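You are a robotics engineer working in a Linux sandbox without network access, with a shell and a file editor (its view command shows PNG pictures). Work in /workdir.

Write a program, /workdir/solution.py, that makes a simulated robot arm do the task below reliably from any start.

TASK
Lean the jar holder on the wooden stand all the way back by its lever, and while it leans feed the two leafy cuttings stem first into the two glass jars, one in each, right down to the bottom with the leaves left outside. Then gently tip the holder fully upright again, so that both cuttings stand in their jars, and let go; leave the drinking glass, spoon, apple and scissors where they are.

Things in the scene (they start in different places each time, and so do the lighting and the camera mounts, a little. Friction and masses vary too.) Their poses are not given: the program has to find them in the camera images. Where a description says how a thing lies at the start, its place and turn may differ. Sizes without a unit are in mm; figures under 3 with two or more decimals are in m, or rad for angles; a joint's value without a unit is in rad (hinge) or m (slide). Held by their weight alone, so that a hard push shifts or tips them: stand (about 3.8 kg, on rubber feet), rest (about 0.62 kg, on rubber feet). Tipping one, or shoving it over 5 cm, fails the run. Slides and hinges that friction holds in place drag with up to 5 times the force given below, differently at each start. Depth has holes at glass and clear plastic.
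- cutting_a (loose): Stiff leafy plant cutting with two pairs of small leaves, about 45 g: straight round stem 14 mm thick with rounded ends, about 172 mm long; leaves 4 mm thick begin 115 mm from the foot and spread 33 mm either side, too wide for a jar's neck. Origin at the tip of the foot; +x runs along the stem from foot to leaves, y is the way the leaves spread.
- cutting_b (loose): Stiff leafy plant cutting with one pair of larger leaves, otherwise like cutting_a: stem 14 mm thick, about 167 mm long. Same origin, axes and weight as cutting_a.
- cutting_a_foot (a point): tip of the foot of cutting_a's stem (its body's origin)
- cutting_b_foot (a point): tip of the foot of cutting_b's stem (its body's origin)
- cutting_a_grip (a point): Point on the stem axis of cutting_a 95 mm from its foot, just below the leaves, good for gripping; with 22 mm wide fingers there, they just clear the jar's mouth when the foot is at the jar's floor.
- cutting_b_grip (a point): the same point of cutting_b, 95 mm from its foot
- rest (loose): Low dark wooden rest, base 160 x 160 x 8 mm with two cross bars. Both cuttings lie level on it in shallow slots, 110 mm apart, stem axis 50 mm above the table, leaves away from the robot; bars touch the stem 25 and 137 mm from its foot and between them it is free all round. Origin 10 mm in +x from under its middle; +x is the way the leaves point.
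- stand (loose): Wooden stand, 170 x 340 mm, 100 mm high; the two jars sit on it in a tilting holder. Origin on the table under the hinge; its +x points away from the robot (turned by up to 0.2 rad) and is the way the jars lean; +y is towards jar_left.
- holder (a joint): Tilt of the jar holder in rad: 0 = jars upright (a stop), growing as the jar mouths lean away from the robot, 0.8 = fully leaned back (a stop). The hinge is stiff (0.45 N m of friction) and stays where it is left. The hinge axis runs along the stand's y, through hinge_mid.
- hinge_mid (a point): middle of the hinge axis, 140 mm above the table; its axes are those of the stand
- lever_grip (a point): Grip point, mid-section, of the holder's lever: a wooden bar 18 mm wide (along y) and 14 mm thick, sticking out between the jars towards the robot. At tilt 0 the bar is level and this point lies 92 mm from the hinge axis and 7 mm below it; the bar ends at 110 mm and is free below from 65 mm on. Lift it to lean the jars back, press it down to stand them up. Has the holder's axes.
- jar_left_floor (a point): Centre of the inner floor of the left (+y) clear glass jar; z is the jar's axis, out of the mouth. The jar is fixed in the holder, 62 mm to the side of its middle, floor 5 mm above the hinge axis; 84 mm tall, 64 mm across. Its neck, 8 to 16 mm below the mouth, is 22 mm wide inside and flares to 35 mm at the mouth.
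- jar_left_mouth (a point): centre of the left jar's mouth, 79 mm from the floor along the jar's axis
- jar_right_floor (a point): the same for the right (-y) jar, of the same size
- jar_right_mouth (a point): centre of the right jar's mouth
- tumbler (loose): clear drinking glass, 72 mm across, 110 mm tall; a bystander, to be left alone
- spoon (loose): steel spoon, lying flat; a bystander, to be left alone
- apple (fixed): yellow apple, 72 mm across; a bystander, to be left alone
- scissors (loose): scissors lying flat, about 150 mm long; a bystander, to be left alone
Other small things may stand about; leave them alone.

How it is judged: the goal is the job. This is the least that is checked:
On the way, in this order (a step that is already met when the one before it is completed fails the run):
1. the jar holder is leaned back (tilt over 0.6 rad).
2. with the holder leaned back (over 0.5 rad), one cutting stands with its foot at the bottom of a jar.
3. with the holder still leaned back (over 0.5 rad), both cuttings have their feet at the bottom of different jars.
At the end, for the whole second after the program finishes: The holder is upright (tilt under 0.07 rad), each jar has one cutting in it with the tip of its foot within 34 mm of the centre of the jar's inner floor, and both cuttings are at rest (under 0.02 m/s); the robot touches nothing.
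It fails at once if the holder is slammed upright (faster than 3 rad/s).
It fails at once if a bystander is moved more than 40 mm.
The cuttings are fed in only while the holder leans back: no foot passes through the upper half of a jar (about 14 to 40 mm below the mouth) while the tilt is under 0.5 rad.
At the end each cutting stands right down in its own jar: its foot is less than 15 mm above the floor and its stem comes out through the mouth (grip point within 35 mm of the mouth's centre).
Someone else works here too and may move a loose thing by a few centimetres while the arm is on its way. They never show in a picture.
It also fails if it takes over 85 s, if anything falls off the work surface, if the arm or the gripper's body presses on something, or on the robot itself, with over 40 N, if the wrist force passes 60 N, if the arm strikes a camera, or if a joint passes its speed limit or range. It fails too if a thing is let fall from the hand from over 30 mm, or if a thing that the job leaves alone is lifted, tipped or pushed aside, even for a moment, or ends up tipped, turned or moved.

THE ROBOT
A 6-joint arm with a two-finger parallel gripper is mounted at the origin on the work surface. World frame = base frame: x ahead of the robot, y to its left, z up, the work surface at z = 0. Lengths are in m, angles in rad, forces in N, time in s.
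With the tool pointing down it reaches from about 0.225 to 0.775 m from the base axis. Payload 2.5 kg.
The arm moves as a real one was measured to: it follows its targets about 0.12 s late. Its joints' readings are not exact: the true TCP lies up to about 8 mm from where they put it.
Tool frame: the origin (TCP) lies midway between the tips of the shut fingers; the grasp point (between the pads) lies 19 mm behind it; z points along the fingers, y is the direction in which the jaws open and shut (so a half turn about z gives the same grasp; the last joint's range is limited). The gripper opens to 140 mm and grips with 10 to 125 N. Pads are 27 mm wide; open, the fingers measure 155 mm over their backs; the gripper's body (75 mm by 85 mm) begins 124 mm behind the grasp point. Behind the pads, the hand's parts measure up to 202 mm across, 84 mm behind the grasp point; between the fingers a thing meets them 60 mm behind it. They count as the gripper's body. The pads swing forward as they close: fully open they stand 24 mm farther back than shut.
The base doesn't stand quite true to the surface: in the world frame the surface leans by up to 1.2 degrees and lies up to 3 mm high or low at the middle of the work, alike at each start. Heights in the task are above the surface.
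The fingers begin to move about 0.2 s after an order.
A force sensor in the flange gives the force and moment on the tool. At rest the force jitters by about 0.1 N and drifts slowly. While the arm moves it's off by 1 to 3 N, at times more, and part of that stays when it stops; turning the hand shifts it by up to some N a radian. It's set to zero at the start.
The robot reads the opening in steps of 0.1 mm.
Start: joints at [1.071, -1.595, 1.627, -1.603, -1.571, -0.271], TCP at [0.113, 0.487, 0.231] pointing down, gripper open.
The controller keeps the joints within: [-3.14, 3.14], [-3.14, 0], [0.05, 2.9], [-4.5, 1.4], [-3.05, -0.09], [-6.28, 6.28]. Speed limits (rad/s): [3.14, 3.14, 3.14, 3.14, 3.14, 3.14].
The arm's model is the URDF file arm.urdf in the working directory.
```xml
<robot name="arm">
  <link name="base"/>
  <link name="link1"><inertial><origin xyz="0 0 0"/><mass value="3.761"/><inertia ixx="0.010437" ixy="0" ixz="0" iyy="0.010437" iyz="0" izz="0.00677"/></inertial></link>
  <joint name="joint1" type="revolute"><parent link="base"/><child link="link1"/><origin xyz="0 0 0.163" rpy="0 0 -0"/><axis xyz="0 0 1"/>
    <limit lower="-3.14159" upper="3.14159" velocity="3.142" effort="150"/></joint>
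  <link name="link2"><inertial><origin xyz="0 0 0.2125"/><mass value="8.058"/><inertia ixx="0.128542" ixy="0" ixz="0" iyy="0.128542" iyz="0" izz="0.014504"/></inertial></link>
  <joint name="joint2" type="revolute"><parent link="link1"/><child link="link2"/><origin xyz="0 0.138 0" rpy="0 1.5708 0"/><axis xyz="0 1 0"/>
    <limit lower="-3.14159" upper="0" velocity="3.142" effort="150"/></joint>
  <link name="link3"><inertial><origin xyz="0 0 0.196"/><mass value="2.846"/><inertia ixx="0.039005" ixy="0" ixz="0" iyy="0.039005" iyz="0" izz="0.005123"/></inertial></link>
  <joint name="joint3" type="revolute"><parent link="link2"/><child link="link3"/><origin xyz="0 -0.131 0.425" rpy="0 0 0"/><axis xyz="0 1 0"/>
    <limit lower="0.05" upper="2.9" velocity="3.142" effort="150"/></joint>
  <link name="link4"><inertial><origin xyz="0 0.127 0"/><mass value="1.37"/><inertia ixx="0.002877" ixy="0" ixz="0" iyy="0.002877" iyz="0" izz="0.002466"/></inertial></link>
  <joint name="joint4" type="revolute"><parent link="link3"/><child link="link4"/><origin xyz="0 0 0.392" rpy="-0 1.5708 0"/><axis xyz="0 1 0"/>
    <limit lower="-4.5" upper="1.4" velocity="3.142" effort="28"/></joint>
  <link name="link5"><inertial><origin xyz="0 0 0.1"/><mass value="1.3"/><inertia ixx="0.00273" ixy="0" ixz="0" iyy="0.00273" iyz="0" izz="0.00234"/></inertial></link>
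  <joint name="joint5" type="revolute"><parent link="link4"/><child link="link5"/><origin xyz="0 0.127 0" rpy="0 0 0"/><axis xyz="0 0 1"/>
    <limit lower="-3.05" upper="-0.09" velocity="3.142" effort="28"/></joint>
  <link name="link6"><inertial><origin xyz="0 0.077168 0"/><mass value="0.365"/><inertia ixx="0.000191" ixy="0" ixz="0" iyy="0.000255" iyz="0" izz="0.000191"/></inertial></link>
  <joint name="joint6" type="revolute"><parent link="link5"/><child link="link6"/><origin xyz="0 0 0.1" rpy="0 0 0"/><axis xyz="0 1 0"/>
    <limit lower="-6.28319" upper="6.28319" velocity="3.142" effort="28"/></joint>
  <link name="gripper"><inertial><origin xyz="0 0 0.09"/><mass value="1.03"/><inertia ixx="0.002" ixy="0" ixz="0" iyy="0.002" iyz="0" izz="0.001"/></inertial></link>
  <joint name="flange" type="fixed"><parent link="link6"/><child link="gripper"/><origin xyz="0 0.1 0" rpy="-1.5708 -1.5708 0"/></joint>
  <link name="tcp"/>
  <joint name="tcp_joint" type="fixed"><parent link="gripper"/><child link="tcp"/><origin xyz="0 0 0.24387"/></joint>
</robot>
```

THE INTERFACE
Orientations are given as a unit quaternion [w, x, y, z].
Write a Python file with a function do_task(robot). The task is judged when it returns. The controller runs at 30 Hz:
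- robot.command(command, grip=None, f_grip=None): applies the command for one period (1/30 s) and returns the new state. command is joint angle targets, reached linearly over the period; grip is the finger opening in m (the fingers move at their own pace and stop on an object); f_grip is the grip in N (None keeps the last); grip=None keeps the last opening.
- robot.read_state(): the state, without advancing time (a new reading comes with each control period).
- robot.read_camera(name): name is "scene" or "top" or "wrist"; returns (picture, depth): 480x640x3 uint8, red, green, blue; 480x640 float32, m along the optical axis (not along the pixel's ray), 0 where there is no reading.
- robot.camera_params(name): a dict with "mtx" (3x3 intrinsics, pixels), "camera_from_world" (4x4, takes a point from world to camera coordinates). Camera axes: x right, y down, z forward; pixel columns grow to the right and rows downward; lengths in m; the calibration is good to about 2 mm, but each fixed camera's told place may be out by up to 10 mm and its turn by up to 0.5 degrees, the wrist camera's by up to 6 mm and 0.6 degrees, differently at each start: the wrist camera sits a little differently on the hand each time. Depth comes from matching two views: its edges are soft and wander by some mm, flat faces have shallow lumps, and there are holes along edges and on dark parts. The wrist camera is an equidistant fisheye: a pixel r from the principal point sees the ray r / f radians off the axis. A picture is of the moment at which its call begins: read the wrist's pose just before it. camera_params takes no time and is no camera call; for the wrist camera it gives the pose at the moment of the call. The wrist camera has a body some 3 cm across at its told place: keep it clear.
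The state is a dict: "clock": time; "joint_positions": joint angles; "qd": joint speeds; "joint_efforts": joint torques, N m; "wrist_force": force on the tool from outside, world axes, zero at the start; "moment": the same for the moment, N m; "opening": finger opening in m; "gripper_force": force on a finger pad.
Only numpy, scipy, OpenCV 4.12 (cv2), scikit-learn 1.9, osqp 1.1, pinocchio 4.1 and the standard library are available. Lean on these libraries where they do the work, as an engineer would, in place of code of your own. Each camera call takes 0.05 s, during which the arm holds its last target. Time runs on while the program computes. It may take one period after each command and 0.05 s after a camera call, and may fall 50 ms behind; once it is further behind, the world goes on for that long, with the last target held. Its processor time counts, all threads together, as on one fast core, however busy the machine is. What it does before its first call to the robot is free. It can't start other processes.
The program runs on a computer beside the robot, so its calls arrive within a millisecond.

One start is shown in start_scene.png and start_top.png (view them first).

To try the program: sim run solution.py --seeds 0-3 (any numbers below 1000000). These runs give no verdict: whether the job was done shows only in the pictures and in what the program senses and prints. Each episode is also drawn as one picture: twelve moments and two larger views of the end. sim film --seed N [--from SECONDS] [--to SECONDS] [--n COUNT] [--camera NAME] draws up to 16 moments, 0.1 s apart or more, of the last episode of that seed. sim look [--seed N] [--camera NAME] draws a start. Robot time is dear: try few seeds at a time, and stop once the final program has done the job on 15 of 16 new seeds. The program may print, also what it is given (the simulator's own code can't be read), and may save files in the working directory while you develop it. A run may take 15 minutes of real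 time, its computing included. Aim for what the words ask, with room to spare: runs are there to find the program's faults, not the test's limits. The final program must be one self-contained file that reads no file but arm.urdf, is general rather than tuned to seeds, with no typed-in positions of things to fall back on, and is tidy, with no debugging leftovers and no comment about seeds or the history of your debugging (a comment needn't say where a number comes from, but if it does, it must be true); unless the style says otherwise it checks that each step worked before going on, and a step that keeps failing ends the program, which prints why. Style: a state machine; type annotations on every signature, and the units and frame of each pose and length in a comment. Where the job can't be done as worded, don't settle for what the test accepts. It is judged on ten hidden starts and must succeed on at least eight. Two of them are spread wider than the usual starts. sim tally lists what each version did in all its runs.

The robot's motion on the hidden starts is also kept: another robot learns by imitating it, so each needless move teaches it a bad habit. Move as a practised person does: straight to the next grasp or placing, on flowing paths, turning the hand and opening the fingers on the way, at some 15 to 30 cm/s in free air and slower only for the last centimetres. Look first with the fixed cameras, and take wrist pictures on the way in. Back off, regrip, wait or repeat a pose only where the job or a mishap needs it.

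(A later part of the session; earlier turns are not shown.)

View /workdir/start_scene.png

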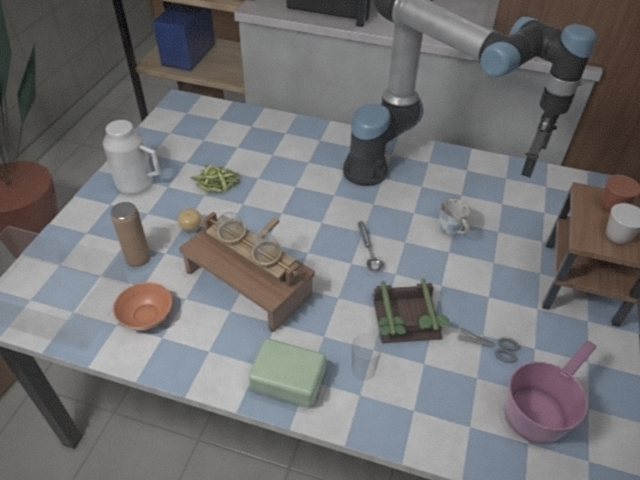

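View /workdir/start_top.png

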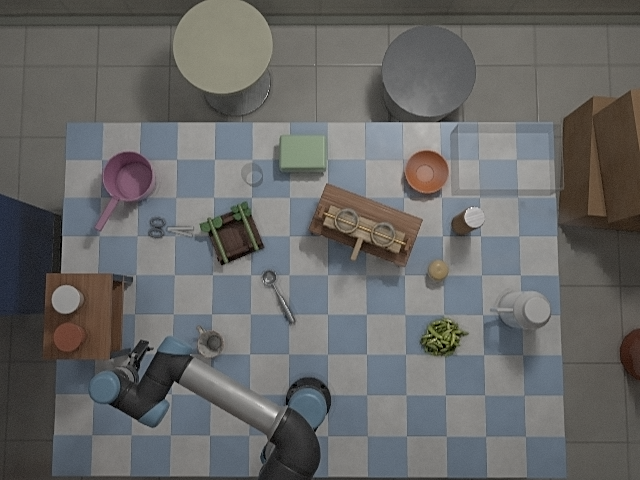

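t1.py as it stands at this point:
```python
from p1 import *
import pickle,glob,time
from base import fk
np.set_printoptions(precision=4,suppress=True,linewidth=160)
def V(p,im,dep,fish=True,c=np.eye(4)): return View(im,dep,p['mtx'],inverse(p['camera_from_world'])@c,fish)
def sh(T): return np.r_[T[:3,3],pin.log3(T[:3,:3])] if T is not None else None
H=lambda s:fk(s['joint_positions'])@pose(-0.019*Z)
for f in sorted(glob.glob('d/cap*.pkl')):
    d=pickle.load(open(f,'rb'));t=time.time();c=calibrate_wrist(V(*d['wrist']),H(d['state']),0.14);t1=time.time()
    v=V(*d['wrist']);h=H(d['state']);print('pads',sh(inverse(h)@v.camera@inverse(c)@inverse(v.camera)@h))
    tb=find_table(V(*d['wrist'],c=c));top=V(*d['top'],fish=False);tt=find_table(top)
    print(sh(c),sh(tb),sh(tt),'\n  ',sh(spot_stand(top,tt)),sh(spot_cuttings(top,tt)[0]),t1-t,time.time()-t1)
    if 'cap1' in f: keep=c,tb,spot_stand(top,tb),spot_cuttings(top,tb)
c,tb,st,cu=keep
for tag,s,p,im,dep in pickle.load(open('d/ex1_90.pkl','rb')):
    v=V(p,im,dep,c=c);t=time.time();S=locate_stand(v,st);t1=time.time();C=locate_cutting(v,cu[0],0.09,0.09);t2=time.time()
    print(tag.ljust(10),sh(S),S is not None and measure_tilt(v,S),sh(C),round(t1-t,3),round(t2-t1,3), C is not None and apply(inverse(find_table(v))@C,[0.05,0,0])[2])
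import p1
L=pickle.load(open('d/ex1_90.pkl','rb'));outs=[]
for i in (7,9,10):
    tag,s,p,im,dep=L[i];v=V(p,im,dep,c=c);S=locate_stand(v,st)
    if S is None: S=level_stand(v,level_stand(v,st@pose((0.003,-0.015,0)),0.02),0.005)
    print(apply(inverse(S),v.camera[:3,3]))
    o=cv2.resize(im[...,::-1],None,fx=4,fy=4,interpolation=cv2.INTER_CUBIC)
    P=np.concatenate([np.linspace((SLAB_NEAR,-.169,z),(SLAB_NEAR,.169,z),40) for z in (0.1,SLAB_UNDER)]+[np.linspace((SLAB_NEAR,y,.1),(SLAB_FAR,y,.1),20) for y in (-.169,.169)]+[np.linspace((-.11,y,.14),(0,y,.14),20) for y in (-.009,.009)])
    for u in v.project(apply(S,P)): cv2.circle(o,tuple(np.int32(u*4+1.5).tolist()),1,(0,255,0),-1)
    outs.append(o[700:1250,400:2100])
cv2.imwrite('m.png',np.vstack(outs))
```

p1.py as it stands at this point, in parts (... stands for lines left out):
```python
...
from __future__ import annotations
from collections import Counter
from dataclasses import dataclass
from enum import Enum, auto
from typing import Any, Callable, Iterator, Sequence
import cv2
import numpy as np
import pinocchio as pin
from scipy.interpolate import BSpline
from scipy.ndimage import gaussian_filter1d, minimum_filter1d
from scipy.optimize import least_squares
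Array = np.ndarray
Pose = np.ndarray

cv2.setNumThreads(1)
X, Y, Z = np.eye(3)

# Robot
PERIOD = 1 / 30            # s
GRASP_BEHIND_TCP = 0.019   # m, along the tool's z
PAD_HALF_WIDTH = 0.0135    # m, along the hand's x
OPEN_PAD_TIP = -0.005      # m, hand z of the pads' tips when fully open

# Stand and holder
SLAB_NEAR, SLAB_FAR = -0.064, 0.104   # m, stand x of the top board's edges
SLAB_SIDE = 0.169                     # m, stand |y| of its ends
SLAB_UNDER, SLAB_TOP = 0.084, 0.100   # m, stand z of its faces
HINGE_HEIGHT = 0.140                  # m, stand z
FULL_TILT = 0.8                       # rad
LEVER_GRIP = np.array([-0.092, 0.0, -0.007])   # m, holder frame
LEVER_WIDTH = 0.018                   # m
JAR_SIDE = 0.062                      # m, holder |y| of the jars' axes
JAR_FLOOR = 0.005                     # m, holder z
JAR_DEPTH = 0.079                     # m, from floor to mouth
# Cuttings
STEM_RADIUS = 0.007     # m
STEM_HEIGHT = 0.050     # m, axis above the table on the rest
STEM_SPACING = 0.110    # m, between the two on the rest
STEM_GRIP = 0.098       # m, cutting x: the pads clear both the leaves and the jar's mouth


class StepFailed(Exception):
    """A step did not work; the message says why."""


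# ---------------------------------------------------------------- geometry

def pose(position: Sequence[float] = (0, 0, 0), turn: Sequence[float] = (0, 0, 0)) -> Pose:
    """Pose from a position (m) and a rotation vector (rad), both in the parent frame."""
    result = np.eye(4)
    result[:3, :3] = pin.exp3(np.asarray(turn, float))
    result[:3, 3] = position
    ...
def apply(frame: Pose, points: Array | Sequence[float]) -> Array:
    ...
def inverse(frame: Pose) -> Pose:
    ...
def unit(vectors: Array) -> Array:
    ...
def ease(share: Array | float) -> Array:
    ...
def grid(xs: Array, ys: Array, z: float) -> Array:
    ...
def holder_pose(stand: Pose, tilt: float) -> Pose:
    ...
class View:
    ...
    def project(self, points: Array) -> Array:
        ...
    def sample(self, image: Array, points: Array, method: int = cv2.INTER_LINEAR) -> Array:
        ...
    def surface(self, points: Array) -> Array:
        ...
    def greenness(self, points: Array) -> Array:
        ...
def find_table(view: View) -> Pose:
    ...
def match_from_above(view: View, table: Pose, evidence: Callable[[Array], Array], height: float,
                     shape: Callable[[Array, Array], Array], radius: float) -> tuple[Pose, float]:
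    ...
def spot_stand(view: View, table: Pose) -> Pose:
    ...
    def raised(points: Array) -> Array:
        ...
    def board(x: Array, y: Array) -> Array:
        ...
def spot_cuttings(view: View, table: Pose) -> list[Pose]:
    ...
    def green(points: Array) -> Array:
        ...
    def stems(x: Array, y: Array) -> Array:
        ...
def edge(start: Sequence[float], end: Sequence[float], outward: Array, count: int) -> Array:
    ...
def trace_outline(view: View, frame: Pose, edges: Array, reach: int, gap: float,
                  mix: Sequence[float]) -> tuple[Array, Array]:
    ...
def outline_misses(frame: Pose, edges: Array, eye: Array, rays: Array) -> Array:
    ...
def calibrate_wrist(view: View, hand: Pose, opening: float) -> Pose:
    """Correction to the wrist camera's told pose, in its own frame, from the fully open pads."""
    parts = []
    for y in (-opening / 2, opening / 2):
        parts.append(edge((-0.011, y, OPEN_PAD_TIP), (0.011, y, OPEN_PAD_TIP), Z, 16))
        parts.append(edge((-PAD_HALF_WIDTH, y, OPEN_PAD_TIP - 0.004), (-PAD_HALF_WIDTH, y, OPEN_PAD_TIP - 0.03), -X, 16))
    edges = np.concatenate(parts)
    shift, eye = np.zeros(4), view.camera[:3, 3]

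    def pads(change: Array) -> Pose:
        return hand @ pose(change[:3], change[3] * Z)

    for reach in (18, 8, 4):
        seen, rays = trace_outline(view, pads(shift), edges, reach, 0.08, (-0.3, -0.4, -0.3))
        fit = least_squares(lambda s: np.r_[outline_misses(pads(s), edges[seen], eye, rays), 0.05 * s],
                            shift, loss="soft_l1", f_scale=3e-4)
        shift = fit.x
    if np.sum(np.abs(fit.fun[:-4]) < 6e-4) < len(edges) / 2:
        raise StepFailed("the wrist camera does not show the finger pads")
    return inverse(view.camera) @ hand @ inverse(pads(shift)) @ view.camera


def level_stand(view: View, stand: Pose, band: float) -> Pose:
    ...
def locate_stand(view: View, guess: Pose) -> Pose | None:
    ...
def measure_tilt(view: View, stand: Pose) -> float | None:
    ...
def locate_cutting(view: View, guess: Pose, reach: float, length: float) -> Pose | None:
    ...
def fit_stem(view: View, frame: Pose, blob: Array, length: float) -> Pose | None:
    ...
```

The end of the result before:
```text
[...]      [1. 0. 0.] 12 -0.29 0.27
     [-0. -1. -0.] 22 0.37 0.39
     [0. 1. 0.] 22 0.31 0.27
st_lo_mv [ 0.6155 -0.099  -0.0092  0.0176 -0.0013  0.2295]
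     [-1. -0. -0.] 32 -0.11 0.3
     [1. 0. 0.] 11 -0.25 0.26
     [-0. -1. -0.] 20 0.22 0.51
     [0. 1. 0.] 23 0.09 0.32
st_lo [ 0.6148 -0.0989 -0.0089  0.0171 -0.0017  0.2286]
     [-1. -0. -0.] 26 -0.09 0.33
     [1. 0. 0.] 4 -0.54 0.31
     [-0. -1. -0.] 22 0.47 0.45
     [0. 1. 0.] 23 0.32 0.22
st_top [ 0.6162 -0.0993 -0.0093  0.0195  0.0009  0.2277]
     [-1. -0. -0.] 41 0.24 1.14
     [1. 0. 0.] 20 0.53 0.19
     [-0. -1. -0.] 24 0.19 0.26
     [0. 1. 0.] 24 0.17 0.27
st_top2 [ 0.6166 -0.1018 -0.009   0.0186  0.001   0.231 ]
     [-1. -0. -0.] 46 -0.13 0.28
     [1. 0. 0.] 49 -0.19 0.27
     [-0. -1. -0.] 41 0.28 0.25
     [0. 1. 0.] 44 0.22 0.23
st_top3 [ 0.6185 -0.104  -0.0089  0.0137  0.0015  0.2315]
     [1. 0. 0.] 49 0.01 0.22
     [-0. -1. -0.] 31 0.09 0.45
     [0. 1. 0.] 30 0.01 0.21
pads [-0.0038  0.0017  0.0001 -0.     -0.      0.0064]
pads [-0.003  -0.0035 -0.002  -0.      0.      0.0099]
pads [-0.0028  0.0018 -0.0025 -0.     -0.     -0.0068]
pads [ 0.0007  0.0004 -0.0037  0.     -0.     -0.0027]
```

```bash
cd /workdir; cat > t3.py <<'E'
exec(open('t1.py').read().split("for f in sorted")[0])
import p1
to=p1.trace_outline;last={}
def spy(v,f,e,*a):
    s,r=to(v,f,e,*a);last.update(e=e,s=s,r=r,f=f);return s,r
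p1.trace_outline=spy;outs=[]
for f in sorted(glob.glob('d/cap*.pkl')):
    d=pickle.load(open(f,'rb'));v=V(*d['wrist']);c=calibrate_wrist(v,H(d['state']),0.14)
    o=cv2.resize(v.colour[...,::-1],None,fx=5,fy=5,interpolation=cv2.INTER_CUBIC)
    P=np.r_[last['e'][:,0],[(.0135,y,-.005) for y in (-.07,-.073,-.076,.07,.073,.076)],[(.0135,y,z) for y in (-.0765,.0765) for z in (-.015,-.025,-.035)]]
    for u in v.project(apply(last['f'],P)): cv2.circle(o,tuple(np.int32(u*5+2).tolist()),1,(0,255,0),-1)
    for u in v.project(v.camera[:3,3]+last['r']): cv2.circle(o,tuple(np.int32(u*5+2).tolist()),1,(0,0,255),-1)
    outs.append(np.hstack([o[1300:1750,650:1050],o[1300:1750,2050:2450]]))
cv2.imwrite('m.png',np.vstack([np.hstack(outs[:2]),np.hstack(outs[2:])]))
E
python3 t3.py
```

View /workdir/m.png

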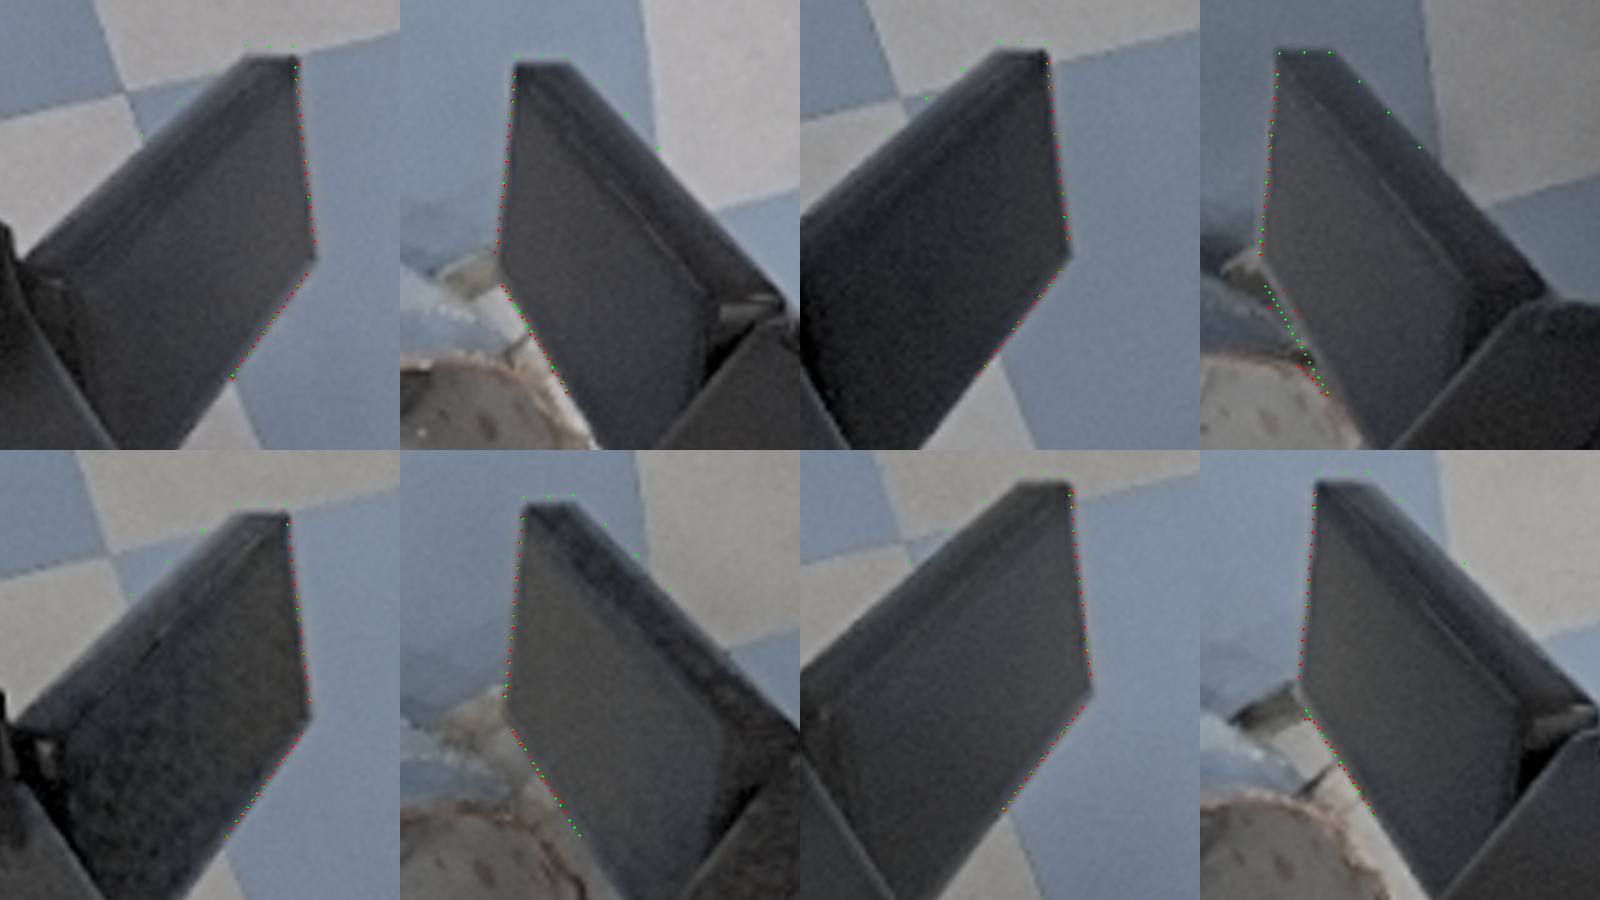

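```bash
cd /workdir; python3 - <<'E'
s=open('p1.py').read()
s=s.replace("PAD_HALF_WIDTH = 0.0135    # m, along the hand's x","PAD_OUTLINE = 0.013        # m, hand |x| of the pads' rounded sides as the camera sees them")
s=s.replace("""        parts.append(edge((-PAD_HALF_WIDTH, y, OPEN_PAD_TIP - 0.004), (-PAD_HALF_WIDTH, y, OPEN_PAD_TIP - 0.03), -X, 16))
""","""        parts.append(edge((-PAD_OUTLINE, y, OPEN_PAD_TIP - 0.004), (-PAD_OUTLINE, y, OPEN_PAD_TIP - 0.03), -X, 8))
        parts.append(edge((PAD_OUTLINE, y * 1.02, OPEN_PAD_TIP), (PAD_OUTLINE, y * 1.06, OPEN_PAD_TIP), X, 12))
""")
open('p1.py','w').write(s)
E
python3 t1.py | grep pads
cat > p2.py <<'E'


# ---------------------------------------------------------------- motion

class Path:
    """A timed hand path, whose end can be re-aimed while it is being followed."""

    def __init__(self, poses: Array, limits: Array, weights: Array) -> None:
        """`poses` of the hand, with a speed limit (m/s) and a share of any change of goal for each."""
        self.poses, self.weights = poses, weights
        gaps = np.maximum(np.linalg.norm(np.diff(poses[:, :3, 3], axis=0), axis=1), 1e-6)
        self.turns = np.array([pin.log3(a[:3, :3].T @ b[:3, :3]) for a, b in zip(poses, poses[1:])])
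        self.left = np.r_[np.cumsum(gaps[::-1])[::-1], 0.0]   # m, to the end
        heading = np.diff(poses[:, :3, 3], axis=0) / gaps[:, None]
        bend = np.linalg.norm(np.gradient(heading, axis=0), axis=1) / gaps + 1e-6
        cap = np.minimum(TURN_SPEED * gaps / (np.linalg.norm(self.turns, axis=1) + 1e-9), np.sqrt(2 * ACCELERATION / bend))
        speed = np.minimum(limits, np.r_[0.0, minimum_filter1d(cap, 3)[1:], 0.0])
        for i, gap in enumerate(gaps):
            speed[i + 1] = min(speed[i + 1], np.sqrt(speed[i] ** 2 + 2 * ACCELERATION * gap))
        for i, gap in reversed(list(enumerate(gaps))):
            speed[i] = min(speed[i], np.sqrt(speed[i + 1] ** 2 + 2 * ACCELERATION * gap))
        times = np.r_[0.0, np.cumsum(2 * gaps / (speed[1:] + speed[:-1]))]
        self.times = np.arange(0.0, times[-1] + 0.16, 0.01)   # s
        self.marks = gaussian_filter1d(np.interp(self.times - 0.08, times, np.arange(len(poses))), 4.0, mode="nearest")
        self.marks = (self.marks - self.marks[0]) * (len(gaps) / (self.marks[-1] - self.marks[0]))
        self.wanted = np.zeros(6)         # change of goal: shift (m) and rotation vector (rad) about it
        self.eased = np.zeros((2, 6))     # the same after one and two smoothing stages

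    def aim(self, goal: Pose) -> None:
        end = self.poses[-1]
        self.wanted = np.r_[goal[:3, 3] - end[:3, 3], pin.log3(goal[:3, :3] @ end[:3, :3].T)]

    def settle(self) -> float:
        """Ease toward the latest goal for one period; returns how far (m) that still has to go."""
        self.eased[0] += 0.3 * (self.wanted - self.eased[0])
        self.eased[1] += 0.3 * (self.eased[0] - self.eased[1])
        return float(np.linalg.norm((self.wanted - self.eased[1]) * [1, 1, 1, 0.05, 0.05, 0.05]))

    def at(self, time: float) -> tuple[Pose, float]:
        """Hand pose at `time` (s), and the length of path (m) left."""
        mark = np.interp(time, self.times, self.marks)
        i = min(int(mark), len(self.turns) - 1)
        share = mark - i
        hand = self.poses[i] @ pose(turn=share * self.turns[i])
        hand[:3, 3] += share * (self.poses[i + 1, :3, 3] - hand[:3, 3])
        left, weight = (values[i] + share * (values[i + 1] - values[i]) for values in (self.left, self.weights))
        change, end = weight * self.eased[1], self.poses[-1, :3, 3]
        return pose(end + change[:3], change[3:]) @ pose(-end) @ hand, float(left)


def route(start: Pose, via: Sequence[Array], goal: Pose, lead_in: Array,
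          speeds: Sequence[tuple[float, float]], hold: float = 0.0) -> Path:
    """A curve from `start`, drawn toward the `via` points (m), ending on a straight line into `goal`.

    The line starts at the offset `lead_in` (m) from the goal. The hand turns on the curve, after its
    first `hold` (m). `speeds` pairs lengths left (m, rising) with speed limits (m/s).
    """
    end = goal[:3, 3]
    control = np.array([start[:3, 3], *via, end + lead_in])
    degree = min(3, len(control) - 1)
    knots = np.r_[np.zeros(degree), np.linspace(0, 1, len(control) - degree + 1), np.ones(degree)]
    dense = np.vstack([BSpline(knots, control, degree)(np.linspace(0, 1, 300)), end])
    run = np.r_[0.0, np.cumsum(np.linalg.norm(np.diff(dense, axis=0), axis=1))]
    done = np.linspace(0.0, run[-1], max(int(run[-1] / 0.003), 10))
    points = np.stack([np.interp(done, run, dense[:, k]) for k in range(3)], 1)
    turn = pin.log3(start[:3, :3].T @ goal[:3, :3])
    shares = ease((done - hold) / max(run[-2] - hold, 1e-3))
    poses = np.array([start @ pose(turn=share * turn) for share in shares])
    poses[:, :3, 3] = points
    return Path(poses, np.interp(run[-1] - done, *zip(*speeds)), ease(done / max(0.6 * run[-2], 1e-3)))


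class Arm:
    """The robot, driven by hand poses."""

    def __init__(self, robot: Any) -> None:
        self.robot = robot
        self.model = pin.buildModelFromUrdf("arm.urdf")
        self.data = self.model.createData()
        self.tcp = self.model.getFrameId("tcp")
        self.state = robot.read_state()
        self.joints = np.array(self.state["joint_positions"])   # rad, last commanded
        self.target = self.hand_at(self.joints)                  # last commanded hand pose
        self.give = np.zeros(3)           # m, offset from the present path that eases contact forces
        self.zero = np.zeros(3)           # N, force reading without contact
        self.mount = np.eye(4)            # correction to the wrist camera's told pose, camera frame
        self.opening: float | None = None
        self.squeeze: float | None = None

    def hand_at(self, joints: Array) -> Pose:
        pin.framesForwardKinematics(self.model, self.data, np.asarray(joints))
        return self.data.oMf[self.tcp].homogeneous @ pose(-GRASP_BEHIND_TCP * Z)

    @property
    def hand(self) -> Pose:
        """Measured hand pose."""
        return self.hand_at(self.state["joint_positions"])

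    @property
    def force(self) -> Array:
        """Contact force (N) on the hand since the last tare, world axes."""
        return np.asarray(self.state["wrist_force"]) - self.zero

    def tare(self) -> None:
        self.zero = np.array(self.state["wrist_force"])

    def fingers(self, opening: float, squeeze: float | None = None) -> None:
        """Order an opening (m) and a grip (N), sent with the following steps."""
        self.opening, self.squeeze = opening, squeeze

    def view(self, name: str) -> View:
        self.state = self.robot.read_state()
        told = self.robot.camera_params(name)
        colour, depth = self.robot.read_camera(name)
        camera = inverse(np.asarray(told["camera_from_world"]))
        on_wrist = name == "wrist"
        return View(colour, depth, np.asarray(told["mtx"]), camera @ self.mount if on_wrist else camera, on_wrist)

    def solve(self, hand: Pose) -> Array:
        """Joint angles (rad) for a hand pose near the last commanded one."""
        joints, tcp = self.joints.copy(), pin.SE3(hand @ pose(GRASP_BEHIND_TCP * Z))
        for _ in range(20):
            pin.framesForwardKinematics(self.model, self.data, joints)
            error = pin.log6(self.data.oMf[self.tcp].actInv(tcp)).vector
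            if np.linalg.norm(error) < 1e-5:
                if np.all((joints > self.model.lowerPositionLimit) & (joints < self.model.upperPositionLimit)):
                    return joints
                break
            jacobian = pin.computeFrameJacobian(self.model, self.data, joints, self.tcp)
            joints += np.linalg.solve(jacobian.T @ jacobian + 1e-6 * np.eye(6), jacobian.T @ error)
        raise StepFailed("the pose is out of the arm's reach")

    def step(self, hand: Pose) -> float:
        """Command a hand pose for one period; returns the share of the way that joint speed allows."""
        change = self.solve(hand) - self.joints
        share = min(1.0, JOINT_SPEED * PERIOD / (np.abs(change).max() + 1e-9))
        self.joints = self.joints + share * change
        self.target = self.hand_at(self.joints)
        self.state = self.robot.command(self.joints, grip=self.opening, f_grip=self.squeeze)
        return share

    def follow(self, path: Path) -> Iterator[float]:
        """Move along `path`, yielding the length left (m) after each period."""
        self.give = np.zeros(3)
        time, left, share, lag = 0.0, path.left[0], 1.0, 0.0
        while time < path.times[-1] or lag > 5e-4 or share < 1:
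            lag = path.settle()
            # Near the end, the hand first gets in line with a goal that has moved.
            time += PERIOD * share ** 3 * float(np.clip(2.0 - 5.0 * lag / (left + 0.005), 0.0, 1.0))
            hand, left = path.at(time)
            share = self.step(pose(self.give) @ hand)
            yield left

    def hold(self, seconds: float) -> Iterator[None]:
        """Keep the hand in place for up to `seconds`, yielding after each period."""
        hand, self.give = self.target, np.zeros(3)
        for _ in range(round(seconds / PERIOD)):
            self.step(pose(self.give) @ hand)
            yield

    def comply(self, axis: Array, slack: float, gain: float) -> None:
        """Give way along a world `axis` to force beyond `slack` (N), at `gain` (m/s per N)."""
        push = self.force @ axis
        speed = np.clip(gain * (push - np.clip(push, -slack, slack)), -0.02, 0.02)
        self.give = self.give + speed * PERIOD * axis
E
cat > p3.py <<'E'


# ---------------------------------------------------------------- the job

class State(Enum):
    SURVEY = auto()
    TAKE_LEVER = auto()
    SWING_LEVER = auto()
    PICK_CUTTING = auto()
    FEED_CUTTING = auto()
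    WITHDRAW = auto()
    DONE = auto()


def hand_down(frame: Pose, point: Array, lean: float = 0.0) -> Pose:
    """Hand at `point` (m, in `frame`), camera on the -x side, pointing down and `lean` (rad) toward +x."""
    return frame @ pose(point, (np.pi - lean) * Y)


def lever_hand(stand: Pose, tilt: float) -> Pose:
    return hand_down(holder_pose(stand, tilt), LEVER_GRIP, LEVER_LEAN)


class Looks:
    """Tells when the next picture is due, given the path lengths left (m) at which to take them."""

    def __init__(self, *marks: float) -> None:
        self.marks = list(marks)

    def due(self, left: float) -> bool:
        before = len(self.marks)
        self.marks = [mark for mark in self.marks if mark < left]
        return len(self.marks) < before


class Job:
    """The state machine: each state does one step, checks it and names the next state."""

    def __init__(self, robot: Any) -> None:
        self.arm = Arm(robot)
        self.stand = np.eye(4)
        self.tilt = 0.0                    # rad
        self.cuttings: list[Pose] = []     # those still on the rest, next one first
        self.jars = [-1, 1]                # sides (stand y) still empty; the far jar comes first
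        self.exit: list[Array] = []        # m, points that lead the hand clear of where it last worked

    def run(self) -> None:
        steps = {State.SURVEY: self.survey, State.TAKE_LEVER: self.take_lever,
                 State.SWING_LEVER: self.swing_lever, State.PICK_CUTTING: self.pick_cutting,
                 State.FEED_CUTTING: self.feed_cutting, State.WITHDRAW: self.withdraw}
        state, failures = State.SURVEY, Counter()
        while state is not State.DONE:
            try:
                state = steps[state]()
            except StepFailed as failure:
                failures[state] += 1
                print(f"{state.name} failed: {failure}")
                if failures[state] >= ATTEMPTS:
                    print("Giving up.")
                    return
                state = failure.resume or state
        print("Both cuttings stand in their jars and the holder is upright.")

    def survey(self) -> State:
        arm = self.arm
        top = arm.view("top")
        table = find_table(top)
        self.stand, self.cuttings = spot_stand(top, table), spot_cuttings(top, table)
        arm.mount = np.eye(4)
        view = arm.view("wrist")
        arm.mount = calibrate_wrist(view, arm.hand, arm.state["opening"])
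        # The lever lies beyond the robot's base: swing round it rather than cut across.
        lever = apply(self.stand, LEVER_GRIP)
        between = unit(unit(lever * [1, 1, 0]) + unit(arm.target[:3, 3] * [1, 1, 0]))
        self.exit = [0.47 * between + CRUISE_HEIGHT * Z]
        return State.TAKE_LEVER

    def look_at_stand(self) -> View | None:
        """Update the stand's pose from a wrist picture; returns the picture if it showed the stand."""
        view = self.arm.view("wrist")
        stand = locate_stand(view, self.stand)
        dbg('stand', stand)
        if stand is None:
            return None
        self.stand = stand
        return view

    def close_on(self, width: float, name: str, resume: State) -> None:
        """Wait for the closing fingers to hold something `width` (m) thick, centring on it by feel."""
        arm = self.arm
        for _ in arm.hold(2.0):
            arm.comply(arm.target[:3, 1], 2.0, 0.002)
            if arm.state["gripper_force"] > 0.6 * arm.squeeze and arm.state["opening"] < width + 0.004:
                break
        dbg('closed', arm.state["opening"], arm.give, arm.force)
        if abs(arm.state["opening"] - width) > 0.004:
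            held = arm.state["opening"]
            self.let_go()
            raise StepFailed(f"the fingers stopped at {1000 * held:.0f} mm instead of on the {name}", resume)

    def let_go(self, rise: float = 0.1) -> None:
        """Open the fingers; the next move starts by backing out along them, toward `rise` (m) away."""
        arm = self.arm
        enough = min(arm.state["opening"] + 0.008, READY_OPENING - 0.002)
        arm.fingers(READY_OPENING)
        for _ in arm.hold(1.5):
            if arm.state["opening"] > enough:
                break
        self.exit = [apply(arm.target, -share * rise * Z) for share in (0.45, 1.0)]

    def take_lever(self) -> State:
        arm = self.arm
        goal = lever_hand(self.stand, self.tilt)
        back = -goal[:3, 2]
        first = bool(self.jars)
        lead = 0.05 if first else 0.025
        path = route(arm.target, [*self.exit, goal[:3, 3] + 2.6 * lead * back], goal, lead * back, GRASP_SPEEDS,
                     hold=0.0 if first else 0.015)
        looks, seen = Looks(0.25, 0.11, 0.04) if first else Looks(0.09, 0.035), False
        arm.fingers(READY_OPENING)
        for left in arm.follow(path):
            if looks.due(left):
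                view = self.look_at_stand()
                tilt = measure_tilt(view, self.stand) if view else None
                dbg('tilt', left, tilt)
                if tilt is not None:
                    self.tilt, seen = tilt, True
                path.aim(lever_hand(self.stand, self.tilt))
            if left > 0.02:
                arm.tare()
            elif not seen or np.linalg.norm(arm.force) > BUMP_FORCE:
                self.let_go()
                raise StepFailed("the hand bumped into the lever" if seen else "the lever is not in view")
            elif left < 0.004:
                arm.fingers(0.0, LEVER_SQUEEZE)
        self.close_on(LEVER_WIDTH, "lever", State.TAKE_LEVER)
        return State.SWING_LEVER

    def swing_lever(self) -> State:
        arm = self.arm
        stop, sense = (FULL_TILT, 1) if self.jars else (0.0, -1)
        tilts = np.linspace(self.tilt, stop + sense * OVERSWING, 60)
        grip = inverse(holder_pose(self.stand, self.tilt)) @ arm.target
        poses = np.array([holder_pose(self.stand, tilt) @ grip for tilt in tilts])
        limits = np.interp(sense * (stop - tilts), (0.03, 0.2), (0.015, 0.08))
        drag = []
        for left in arm.follow(Path(poses, limits, np.zeros(len(poses)))):
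            holder = arm.hand @ inverse(grip)
            tilt = pin.log3(self.stand[:3, :3].T @ holder[:3, :3])[1]
            arm.comply(holder[:3, 1], 3.0, 0.0007)
            arm.comply(holder[:3, 0], 6.0, 0.0005)
            resistance = -sense * arm.force @ holder[:3, 2]
            dbg('  sw', tilt, arm.force @ holder[:3, :3], arm.state['moment'] @ holder[:3, :3], arm.give * 1000)
            if sense * (stop - tilt) > 0.05:
                drag.append(resistance)
            elif resistance > np.median(drag[-8:] or [0.0]) + STOP_FORCE:
                break
            if np.linalg.norm(arm.force) > 42:
                break
        self.let_go()
        view = self.look_at_stand()
        tilt = measure_tilt(view, self.stand) if view else None
        dbg('tilt after', tilt)
        if tilt is None or abs(tilt - stop) > 0.035:
            self.tilt = stop if tilt is None else tilt
            raise StepFailed("the holder has not reached its stop", State.TAKE_LEVER)
        self.tilt = stop
        return State.PICK_CUTTING if self.jars else State.WITHDRAW

    def pick_cutting(self) -> State:
        arm = self.arm
        goal = hand_down(self.cuttings[0], STEM_GRIP * X)
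        path = route(arm.target, [*self.exit, goal[:3, 3] + 0.2 * Z], goal, 0.05 * Z, GRASP_SPEEDS, hold=0.02)
        looks, seen = Looks(0.22, 0.11, 0.045), False
        for left in arm.follow(path):
            if looks.due(left):
                seen = self.look_at_cutting()
                path.aim(hand_down(self.cuttings[0], STEM_GRIP * X))
            if left > 0.03:
                arm.tare()
            elif not seen or np.linalg.norm(arm.force) > BUMP_FORCE:
                self.let_go()
                raise StepFailed("the hand bumped into the cutting" if seen else "the cutting is not in view")
            elif left < 0.004:
                arm.fingers(0.0, STEM_SQUEEZE)
        self.close_on(2 * STEM_RADIUS, "stem", State.PICK_CUTTING)
        self.cuttings.pop(0)
        self.exit = [arm.target[:3, 3] + rise * Z for rise in (0.06, 0.2)]
        return State.FEED_CUTTING

    def look_at_cutting(self) -> bool:
        """Update the next cutting's pose from a wrist picture, moving the other one along with it."""
        old = self.cuttings[0]
        found = locate_cutting(self.arm.view("wrist"), old, 0.08, 0.085)
        dbg('cutting', found)
        if found is None:
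            return False
        found[:3, :3] = old[:3, :3] @ pin.exp3(pin.log3(old[:3, :3].T @ found[:3, :3])[2] * Z)
        self.cuttings = [found @ inverse(old) @ cutting for cutting in self.cuttings]
        return True

    def feed_cutting(self) -> State:
        arm, side = self.arm, self.jars[0]
        held = inverse(hand_down(np.eye(4), STEM_GRIP * X))   # the cutting in the hand frame

        def jar() -> Pose:
            return holder_pose(self.stand, self.tilt) @ pose((0, side * JAR_SIDE, JAR_FLOOR))

        def seated() -> Pose:
            return jar() @ pose(-OVERFEED * Z, -np.pi / 2 * Y) @ inverse(held)

        goal, axis = seated(), jar()[:3, 2]
        lead_in = (JAR_DEPTH + 0.025) * axis
        path = route(arm.target, [*self.exit, goal[:3, 3] + lead_in + 0.075 * axis], goal, lead_in, FEED_SPEEDS, hold=0.025)
        looks = Looks(0.32, 0.19, JAR_DEPTH + 0.035)
        height = np.inf   # m, foot above the jar's floor
        for left in arm.follow(path):
            if looks.due(left):
                view = self.look_at_stand()
                stem = view and locate_cutting(view, arm.hand @ held, 0.025, 0.07)
                dbg('held', left, None if stem is None else inverse(arm.hand) @ stem)
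                if stem is not None:
                    held = inverse(arm.hand) @ stem
                path.aim(seated())
            height = (inverse(jar()) @ arm.hand @ held)[2, 3]
            if height > JAR_DEPTH + 0.008 or left > JAR_DEPTH + 0.03:
                arm.tare()
                continue
            frame = jar()
            arm.comply(frame[:3, 0], 1.5, 0.003)
            arm.comply(frame[:3, 1], 1.5, 0.003)
            dbg('  in', (inverse(jar()) @ arm.hand @ held)[:3, 3] * 1000, arm.force @ frame[:3, :3], arm.give * 1000)
            if arm.force @ frame[:3, 2] > (SEAT_FORCE if height < 0.008 else BUMP_FORCE):
                break
        if height > 0.008:
            self.exit = [arm.target[:3, 3] + (JAR_DEPTH + 0.03 - height) * axis]
            raise StepFailed(f"the foot stuck {1000 * height:.0f} mm above the jar's floor")
        self.let_go(0.11 if self.cuttings else 0.07)
        self.jars.pop(0)
        return State.PICK_CUTTING if self.jars else State.TAKE_LEVER

    def withdraw(self) -> State:
        arm = self.arm
        goal = arm.target @ pose(-0.08 * Z)
        for _ in arm.follow(route(arm.target, [], goal, -0.01 * unit(goal[:3, 3] - arm.target[:3, 3]), [(0.0, FREE_SPEED)])):
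            pass
        arm.view("scene")
        return State.DONE


def do_task(robot: Any) -> None:
    Job(robot).run()
E
python3 - <<'E'
s=open('p1.py').read()
s=s.replace('''

class StepFailed(Exception):
    """A step did not work; the message says why."""
''','''
# Motion
FREE_SPEED = 0.28       # m/s
ACCELERATION = 0.7      # m/s^2
TURN_SPEED = 1.3        # rad/s, of the hand
JOINT_SPEED = 2.4       # rad/s
CRUISE_HEIGHT = 0.30    # m, world z
GRASP_SPEEDS = ((0.0, 0.06), (0.03, 0.10), (0.12, FREE_SPEED))   # (m of path left, m/s)
FEED_SPEEDS = ((0.007, 0.015), (0.02, 0.08), (0.05, 0.08), (0.062, 0.04), (0.09, 0.04), (0.12, 0.12), (0.22, FREE_SPEED))

# Handling
READY_OPENING = 0.045   # m
LEVER_LEAN = 0.45       # rad, of the hand from the jars' axis, clear of the jars and leaves
LEVER_SQUEEZE = 70.0    # N
STEM_SQUEEZE = 25.0     # N
OVERSWING = 0.03        # rad, how far past the holder's stop the hand may feel for it
OVERFEED = 0.003        # m, how far past the jar's floor the foot may feel for it
STOP_FORCE = 5.0        # N, beyond the hinge's drag
SEAT_FORCE = 3.0        # N
BUMP_FORCE = 10.0       # N
ATTEMPTS = 3


class StepFailed(Exception):
    """A step did not work; `resume` is the state to try next, if not the same one."""

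    def __init__(self, reason: str, resume: State | None = None) -> None:
        super().__init__(reason)
        self.resume = resume
''')
open('src.py','w').write(s+open('p2.py').read()+open('p3.py').read())
E
cat > mk.py <<'E'
# builds dev.py (logging) and solution.py (debug lines stripped) from src.py
import re
s=open('src.py').read()
open('solution.py','w').write(re.sub(r'^ *dbg\(.*\n','',s,flags=re.M))
open('dev.py','w').write(s+'''
import pickle,traceback
LOG=[];PICS=[];STEPS=[];R=[None]
def dbg(*a): LOG.append((R[0].last['clock'],)+tuple(np.copy(x) if isinstance(x,np.ndarray) else x for x in a))
class Spy:
    def __init__(s,r): s.r=r;s.last=r.read_state()
    def read_state(s): s.last=s.r.read_state();return s.last
    def camera_params(s,n): s.p=s.r.camera_params(n);return s.p
    def read_camera(s,n):
        o=s.r.read_camera(n);PICS.append((n,s.last,s.p)+tuple(o));return o
    def command(s,q,grip=None,f_grip=None):
        s.last=s.r.command(q,grip=grip,f_grip=f_grip);STEPS.append((q.copy(),grip,s.last));return s.last
def fmt(x):
    if isinstance(x,np.ndarray) and x.shape==(4,4): return str(np.r_[x[:3,3],pin.log3(x[:3,:3])].round(4))
    if isinstance(x,np.ndarray): return str(x.round(4 if np.abs(x).max()<0.05 else 1))
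    return f'{x:.4f}' if isinstance(x,float) else str(x)
def do_task(robot):
    np.set_printoptions(suppress=True,linewidth=200)
    R[0]=Spy(robot);j=Job(R[0])
    try: j.run()
    except Exception: print(traceback.format_exc())
    tag='%d_%d'%(round(PICS[0][2]['camera_from_world'][0,3]*-1e4)%1000,round(PICS[0][2]['camera_from_world'][1,3]*1e4)%1000)
    L=[' '.join(fmt(x) for x in l) for l in LOG]
    open(f'd/{tag}.log','w').write('\\n'.join(L)+'\\n');pickle.dump((PICS,STEPS,j.arm.mount,LOG),open(f'd/{tag}.pkl','wb'))
    print('tag',tag)
''')
E
python3 mk.py
cat > dry.py <<'E'
# offline geometry check of paths
import solution as S,numpy as np,pinocchio as pin
from solution import *
np.set_printoptions(precision=3,suppress=True,linewidth=160)
class Rb:
    def __init__(s): s.q=np.array([1.071,-1.595,1.627,-1.603,-1.571,-0.271]);s.t=0;s.o=0.14;s.L=[];s.w=0.018
    def read_state(s): return dict(joint_positions=s.q,clock=s.t,opening=s.o,wrist_force=np.zeros(3),gripper_force=100.*(s.o<0.02))
    def command(s,q,grip=None,f_grip=None):
        s.q=q;s.t+=1/30
        if grip is not None: s.o=max(grip,0.016)
        s.L.append((q,s.j.ph));return s.read_state()
def go(sx,sy,sa,rx,ry,ra):
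    r=Rb();j=Job(r);r.j=j;j.stand=pose((sx,sy,0),sa*Z);m=pose((rx,ry,0),ra*Z);C=[m@pose((-.085,k*.055,.05)) for k in (-1,1)]
    j.arm.view=lambda n:1
    S.find_table=lambda v:0;S.spot_stand=lambda *a:j.stand;S.spot_cuttings=lambda *a:C;S.calibrate_wrist=lambda *a:np.eye(4)
    S.locate_stand=lambda v,g:g;S.locate_cutting=lambda v,g,*a:g.copy();S.stem_shows=lambda *a:True
    S.measure_tilt=lambda v,s:(j.tilt if j.ph[0]=='take_lever' else (0.8 if j.jars else 0.0))
    for n in 'survey take_lever swing_lever pick_cutting feed_cutting withdraw'.split():
        def w(f=getattr(j,n),n=n): j.ph=(n,len(j.jars));return f()
        setattr(j,n,w)
    j.run()
    Q=np.array([l[0] for l in r.L]);Hs=np.array([j.arm.hand_at(q) for q in Q]);ph=[l[1] for l in r.L]
    ho=inverse(holder_pose(j.stand,0.8))
    for p in dict.fromkeys(ph):
        i=[k for k in range(len(ph)) if ph[k]==p];v=np.linalg.norm(np.diff(Hs[i,:3,3],axis=0),axis=1)*30
        pts=[(x,y,z) for x in (-.0135,.0135) for y in (-.035,-.022,.022,.035) for z in (.019,0,-.04)] if p[0]!='feed_cutting' else [(x,0,0) for x in np.linspace(-.075,.098,12)]
        P=np.array([apply(ho@h,pts) for h in Hs[i]])
        if p[0]=='feed_cutting': P=P[:-1][~((np.abs(P[:-1,-1,0])<.003)&(np.abs(np.abs(P[:-1,-1,1])-.062)<.003))]
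        dj=min(np.hypot(np.maximum(np.hypot(P[...,0],P[...,1]-k*.062)-.032,0),np.maximum(np.abs(P[...,2]-.042)-.042,0))[12:].min() for k in (-1,1))
        dl=np.linalg.norm(np.maximum(np.abs(P-[-.07,0,-.007])-[.04,.009,.007],0),axis=-1)[15:].min()
        print(p,'%.1fs'%(len(i)/30),'len %.2f vmax %.2f'%(v.sum()/30,v.max()),'qd %.2f'%(np.abs(np.diff(Q[i],axis=0)).max()*30),'jar %.3f lever %.3f zmax %.2f'%(dj,dl,Hs[i,2,3].max()),Q[i[-1]],'q3',Q[i,2].min().round(2),Q[i,2].max().round(2))
go(.6,-.09,.22,.51,.31,-.22);go(.5,-.24,-.45,.40,.40,.45);go(.66,-.05,.4,.55,.25,-.45);go(.5,-.2,.4,.55,.25,-.45)
E
python3 dry.py
```

```text
pads [-0.0043  0.0017  0.0001 -0.     -0.      0.0045]
pads [-0.0024 -0.0034 -0.0021 -0.     -0.     -0.0041]
pads [-0.0033  0.0018 -0.0026  0.      0.     -0.008 ]
pads [ 0.0003  0.0004 -0.0037 -0.     -0.     -0.0022]
Both cuttings stand in their jars and the holder is upright.
('take_lever', 2) 3.8s len 0.79 vmax 0.28 qd 2.10 jar 0.065 lever 0.023 zmax 0.27 [-0.705 -1.728  2.22  -2.346 -1.216 -4.016] q3 1.63 2.22
('swing_lever', 2) 1.8s len 0.08 vmax 0.08 qd 1.11 jar 0.048 lever 0.013 zmax 0.20 [-0.325 -1.193  1.246 -1.295 -1.764 -3.655] q3 1.25 2.22
('pick_cutting', 2) 2.9s len 0.55 vmax 0.28 qd 0.84 jar 0.060 lever 0.031 zmax 0.27 [ 0.223 -1.296  1.823 -2.098 -1.571 -2.698] q3 1.03 1.82
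('feed_cutting', 2) 5.3s len 0.70 vmax 0.28 qd 0.72 jar 0.021 lever 0.121 zmax 0.31 [-0.651 -1.442  1.962 -2.65  -1.008 -3.848] q3 1.62 1.96
('pick_cutting', 1) 3.4s len 0.69 vmax 0.28 qd 0.92 jar 0.002 lever 0.083 zmax 0.27 [ 0.384 -1.135  1.593 -2.029 -1.571 -2.537] q3 1.46 2.03
('feed_cutting', 1) 5.2s len 0.67 vmax 0.28 qd 0.77 jar 0.036 lever 0.136 zmax 0.31 [-0.454 -1.557  2.109 -2.773 -1.121 -3.661] q3 1.47 2.11
('take_lever', 0) 1.9s len 0.20 vmax 0.20 qd 2.18 jar 0.000 lever 0.012 zmax 0.26 [-0.334 -1.221  1.288 -1.337 -1.752 -3.668] q3 1.18 2.12
('swing_lever', 0) 1.8s len 0.08 vmax 0.08 qd 1.15 jar 0.052 lever 0.013 zmax 0.20 [-0.723 -1.735  2.25  -2.383 -1.188 -4.027] q3 1.29 2.25
('withdraw', 0) 0.8s len 0.08 vmax 0.21 qd 0.78 jar 0.072 lever 0.030 zmax 0.20 [-0.811 -1.907  2.167 -2.092 -1.163 -4.119] q3 2.17 2.25
Both cuttings stand in their jars and the holder is upright.
('take_lever', 2) 3.9s len 0.83 vmax 0.28 qd 1.66 jar 0.065 lever 0.027 zmax 0.27 [-0.876 -1.932  2.396 -2.449 -1.39  -3.529] q3 1.63 2.4
('swing_lever', 2) 1.8s len 0.08 vmax 0.08 qd 1.28 jar 0.048 lever 0.013 zmax 0.20 [-0.67  -1.311  1.394 -1.282 -1.652 -3.346] q3 1.39 2.39
('pick_cutting', 2) 3.6s len 0.74 vmax 0.28 qd 0.62 jar 0.062 lever 0.025 zmax 0.27 [ 0.445 -1.312  1.844 -2.103 -1.571 -3.147] q3 1.23 1.84
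('feed_cutting', 2) 6.3s len 0.97 vmax 0.28 qd 0.58 jar 0.031 lever 0.085 zmax 0.31 [-0.938 -1.631  2.195 -2.844 -1.238 -3.505] q3 1.73 2.19
('pick_cutting', 1) 4.3s len 0.94 vmax 0.28 qd 0.85 jar 0.000 lever 0.033 zmax 0.27 [ 0.639 -1.236  1.741 -2.075 -1.571 -2.952] q3 1.62 2.28
('feed_cutting', 1) 6.3s len 0.98 vmax 0.28 qd 0.55 jar 0.030 lever 0.133 zmax 0.31 [-0.63  -1.614  2.192 -2.911 -1.446 -3.271] q3 1.63 2.19
('take_lever', 0) 1.9s len 0.20 vmax 0.20 qd 2.39 jar 0.000 lever 0.012 zmax 0.26 [-0.674 -1.34   1.434 -1.323 -1.647 -3.353] q3 1.33 2.2
('swing_lever', 0) 1.8s len 0.08 vmax 0.08 qd 1.22 jar 0.052 lever 0.013 zmax 0.20 [-0.888 -1.942  2.429 -2.498 -1.374 -3.536] q3 1.44 2.43
('withdraw', 0) 0.8s len 0.08 vmax 0.21 qd 0.86 jar 0.072 lever 0.030 zmax 0.20 [-0.952 -2.159  2.335 -2.175 -1.347 -3.595] q3 2.34 2.43
Both cuttings stand in their jars and the holder is upright.
('take_lever', 2) 3.8s len 0.81 vmax 0.28 qd 2.10 jar 0.065 lever 0.023 zmax 0.27 [-0.598 -1.556  2.055 -2.327 -1.197 -4.09 ] q3 1.63 2.08
('swing_lever', 2) 1.8s len 0.08 vmax 0.08 qd 1.14 jar 0.048 lever 0.013 zmax 0.20 [-0.231 -1.055  1.047 -1.251 -1.791 -3.738] q3 1.05 2.05
('pick_cutting', 2) 2.6s len 0.48 vmax 0.28 qd 1.16 jar 0.060 lever 0.032 zmax 0.27 [ 0.111 -1.292  1.818 -2.096 -1.571 -2.58 ] q3 0.8 1.82
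('feed_cutting', 2) 5.1s len 0.64 vmax 0.28 qd 0.99 jar 0.016 lever 0.114 zmax 0.31 [-0.538 -1.296  1.77  -2.567 -0.974 -3.916] q3 1.42 1.82
('pick_cutting', 1) 3.1s len 0.60 vmax 0.28 qd 1.24 jar 0.003 lever 0.086 zmax 0.27 [ 0.259 -1.113  1.56  -2.018 -1.571 -2.432] q3 1.43 1.85
('feed_cutting', 1) 4.9s len 0.58 vmax 0.28 qd 1.15 jar 0.039 lever 0.139 zmax 0.31 [-0.381 -1.435  1.965 -2.705 -1.058 -3.759] q3 1.45 1.97
('take_lever', 0) 1.9s len 0.20 vmax 0.20 qd 2.08 jar 0.000 lever 0.012 zmax 0.26 [-0.241 -1.084  1.095 -1.297 -1.777 -3.753] q3 0.97 1.97
('swing_lever', 0) 1.8s len 0.08 vmax 0.08 qd 1.21 jar 0.052 lever 0.013 zmax 0.20 [-0.614 -1.56   2.084 -2.363 -1.168 -4.1  ] q3 1.1 2.08
('withdraw', 0) 0.8s len 0.08 vmax 0.21 qd 0.67 jar 0.072 lever 0.030 zmax 0.20 [-0.689 -1.71   2.016 -2.113 -1.149 -4.18 ] q3 2.02 2.08
Both cuttings stand in their jars and the holder is upright.
('take_lever', 2) 4.1s len 0.88 vmax 0.28 qd 2.40 jar 0.065 lever 0.003 zmax 0.27 [-1.131 -1.746  2.161 -2.005 -1.121 -4.668] q3 1.63 2.16
('swing_lever', 2) 1.8s len 0.08 vmax 0.08 qd 0.89 jar 0.048 lever 0.013 zmax 0.20 [-0.55  -1.391  1.528 -1.48  -1.877 -4.056] q3 1.53 2.16
('pick_cutting', 2) 3.1s len 0.60 vmax 0.28 qd 1.04 jar 0.030 lever 0.036 zmax 0.27 [ 0.111 -1.292  1.818 -2.096 -1.571 -2.58 ] q3 1.31 1.82
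('feed_cutting', 2) 5.2s len 0.67 vmax 0.28 qd 1.19 jar 0.037 lever 0.134 zmax 0.31 [-0.967 -1.515  1.946 -2.196 -0.82  -4.432] q3 1.68 1.95
('pick_cutting', 1) 3.5s len 0.71 vmax 0.28 qd 1.39 jar 0.004 lever 0.093 zmax 0.27 [ 0.259 -1.113  1.56  -2.018 -1.571 -2.432] q3 1.44 2.02
('feed_cutting', 1) 5.1s len 0.64 vmax 0.28 qd 1.27 jar 0.040 lever 0.140 zmax 0.31 [-0.897 -1.777  2.202 -2.252 -0.835 -4.34 ] q3 1.47 2.2
('take_lever', 0) 1.9s len 0.20 vmax 0.20 qd 1.27 jar 0.000 lever 0.012 zmax 0.26 [-0.566 -1.411  1.555 -1.509 -1.857 -4.078] q3 1.45 2.2
('swing_lever', 0) 1.8s len 0.08 vmax 0.08 qd 0.87 jar 0.052 lever 0.013 zmax 0.20 [-1.153 -1.747  2.179 -2.012 -1.091 -4.692] q3 1.56 2.18
('withdraw', 0) 0.8s len 0.08 vmax 0.21 qd 0.75 jar 0.072 lever 0.030 zmax 0.20 [-1.251 -1.844  2.046 -1.731 -1.092 -4.803] q3 2.05 2.18
```

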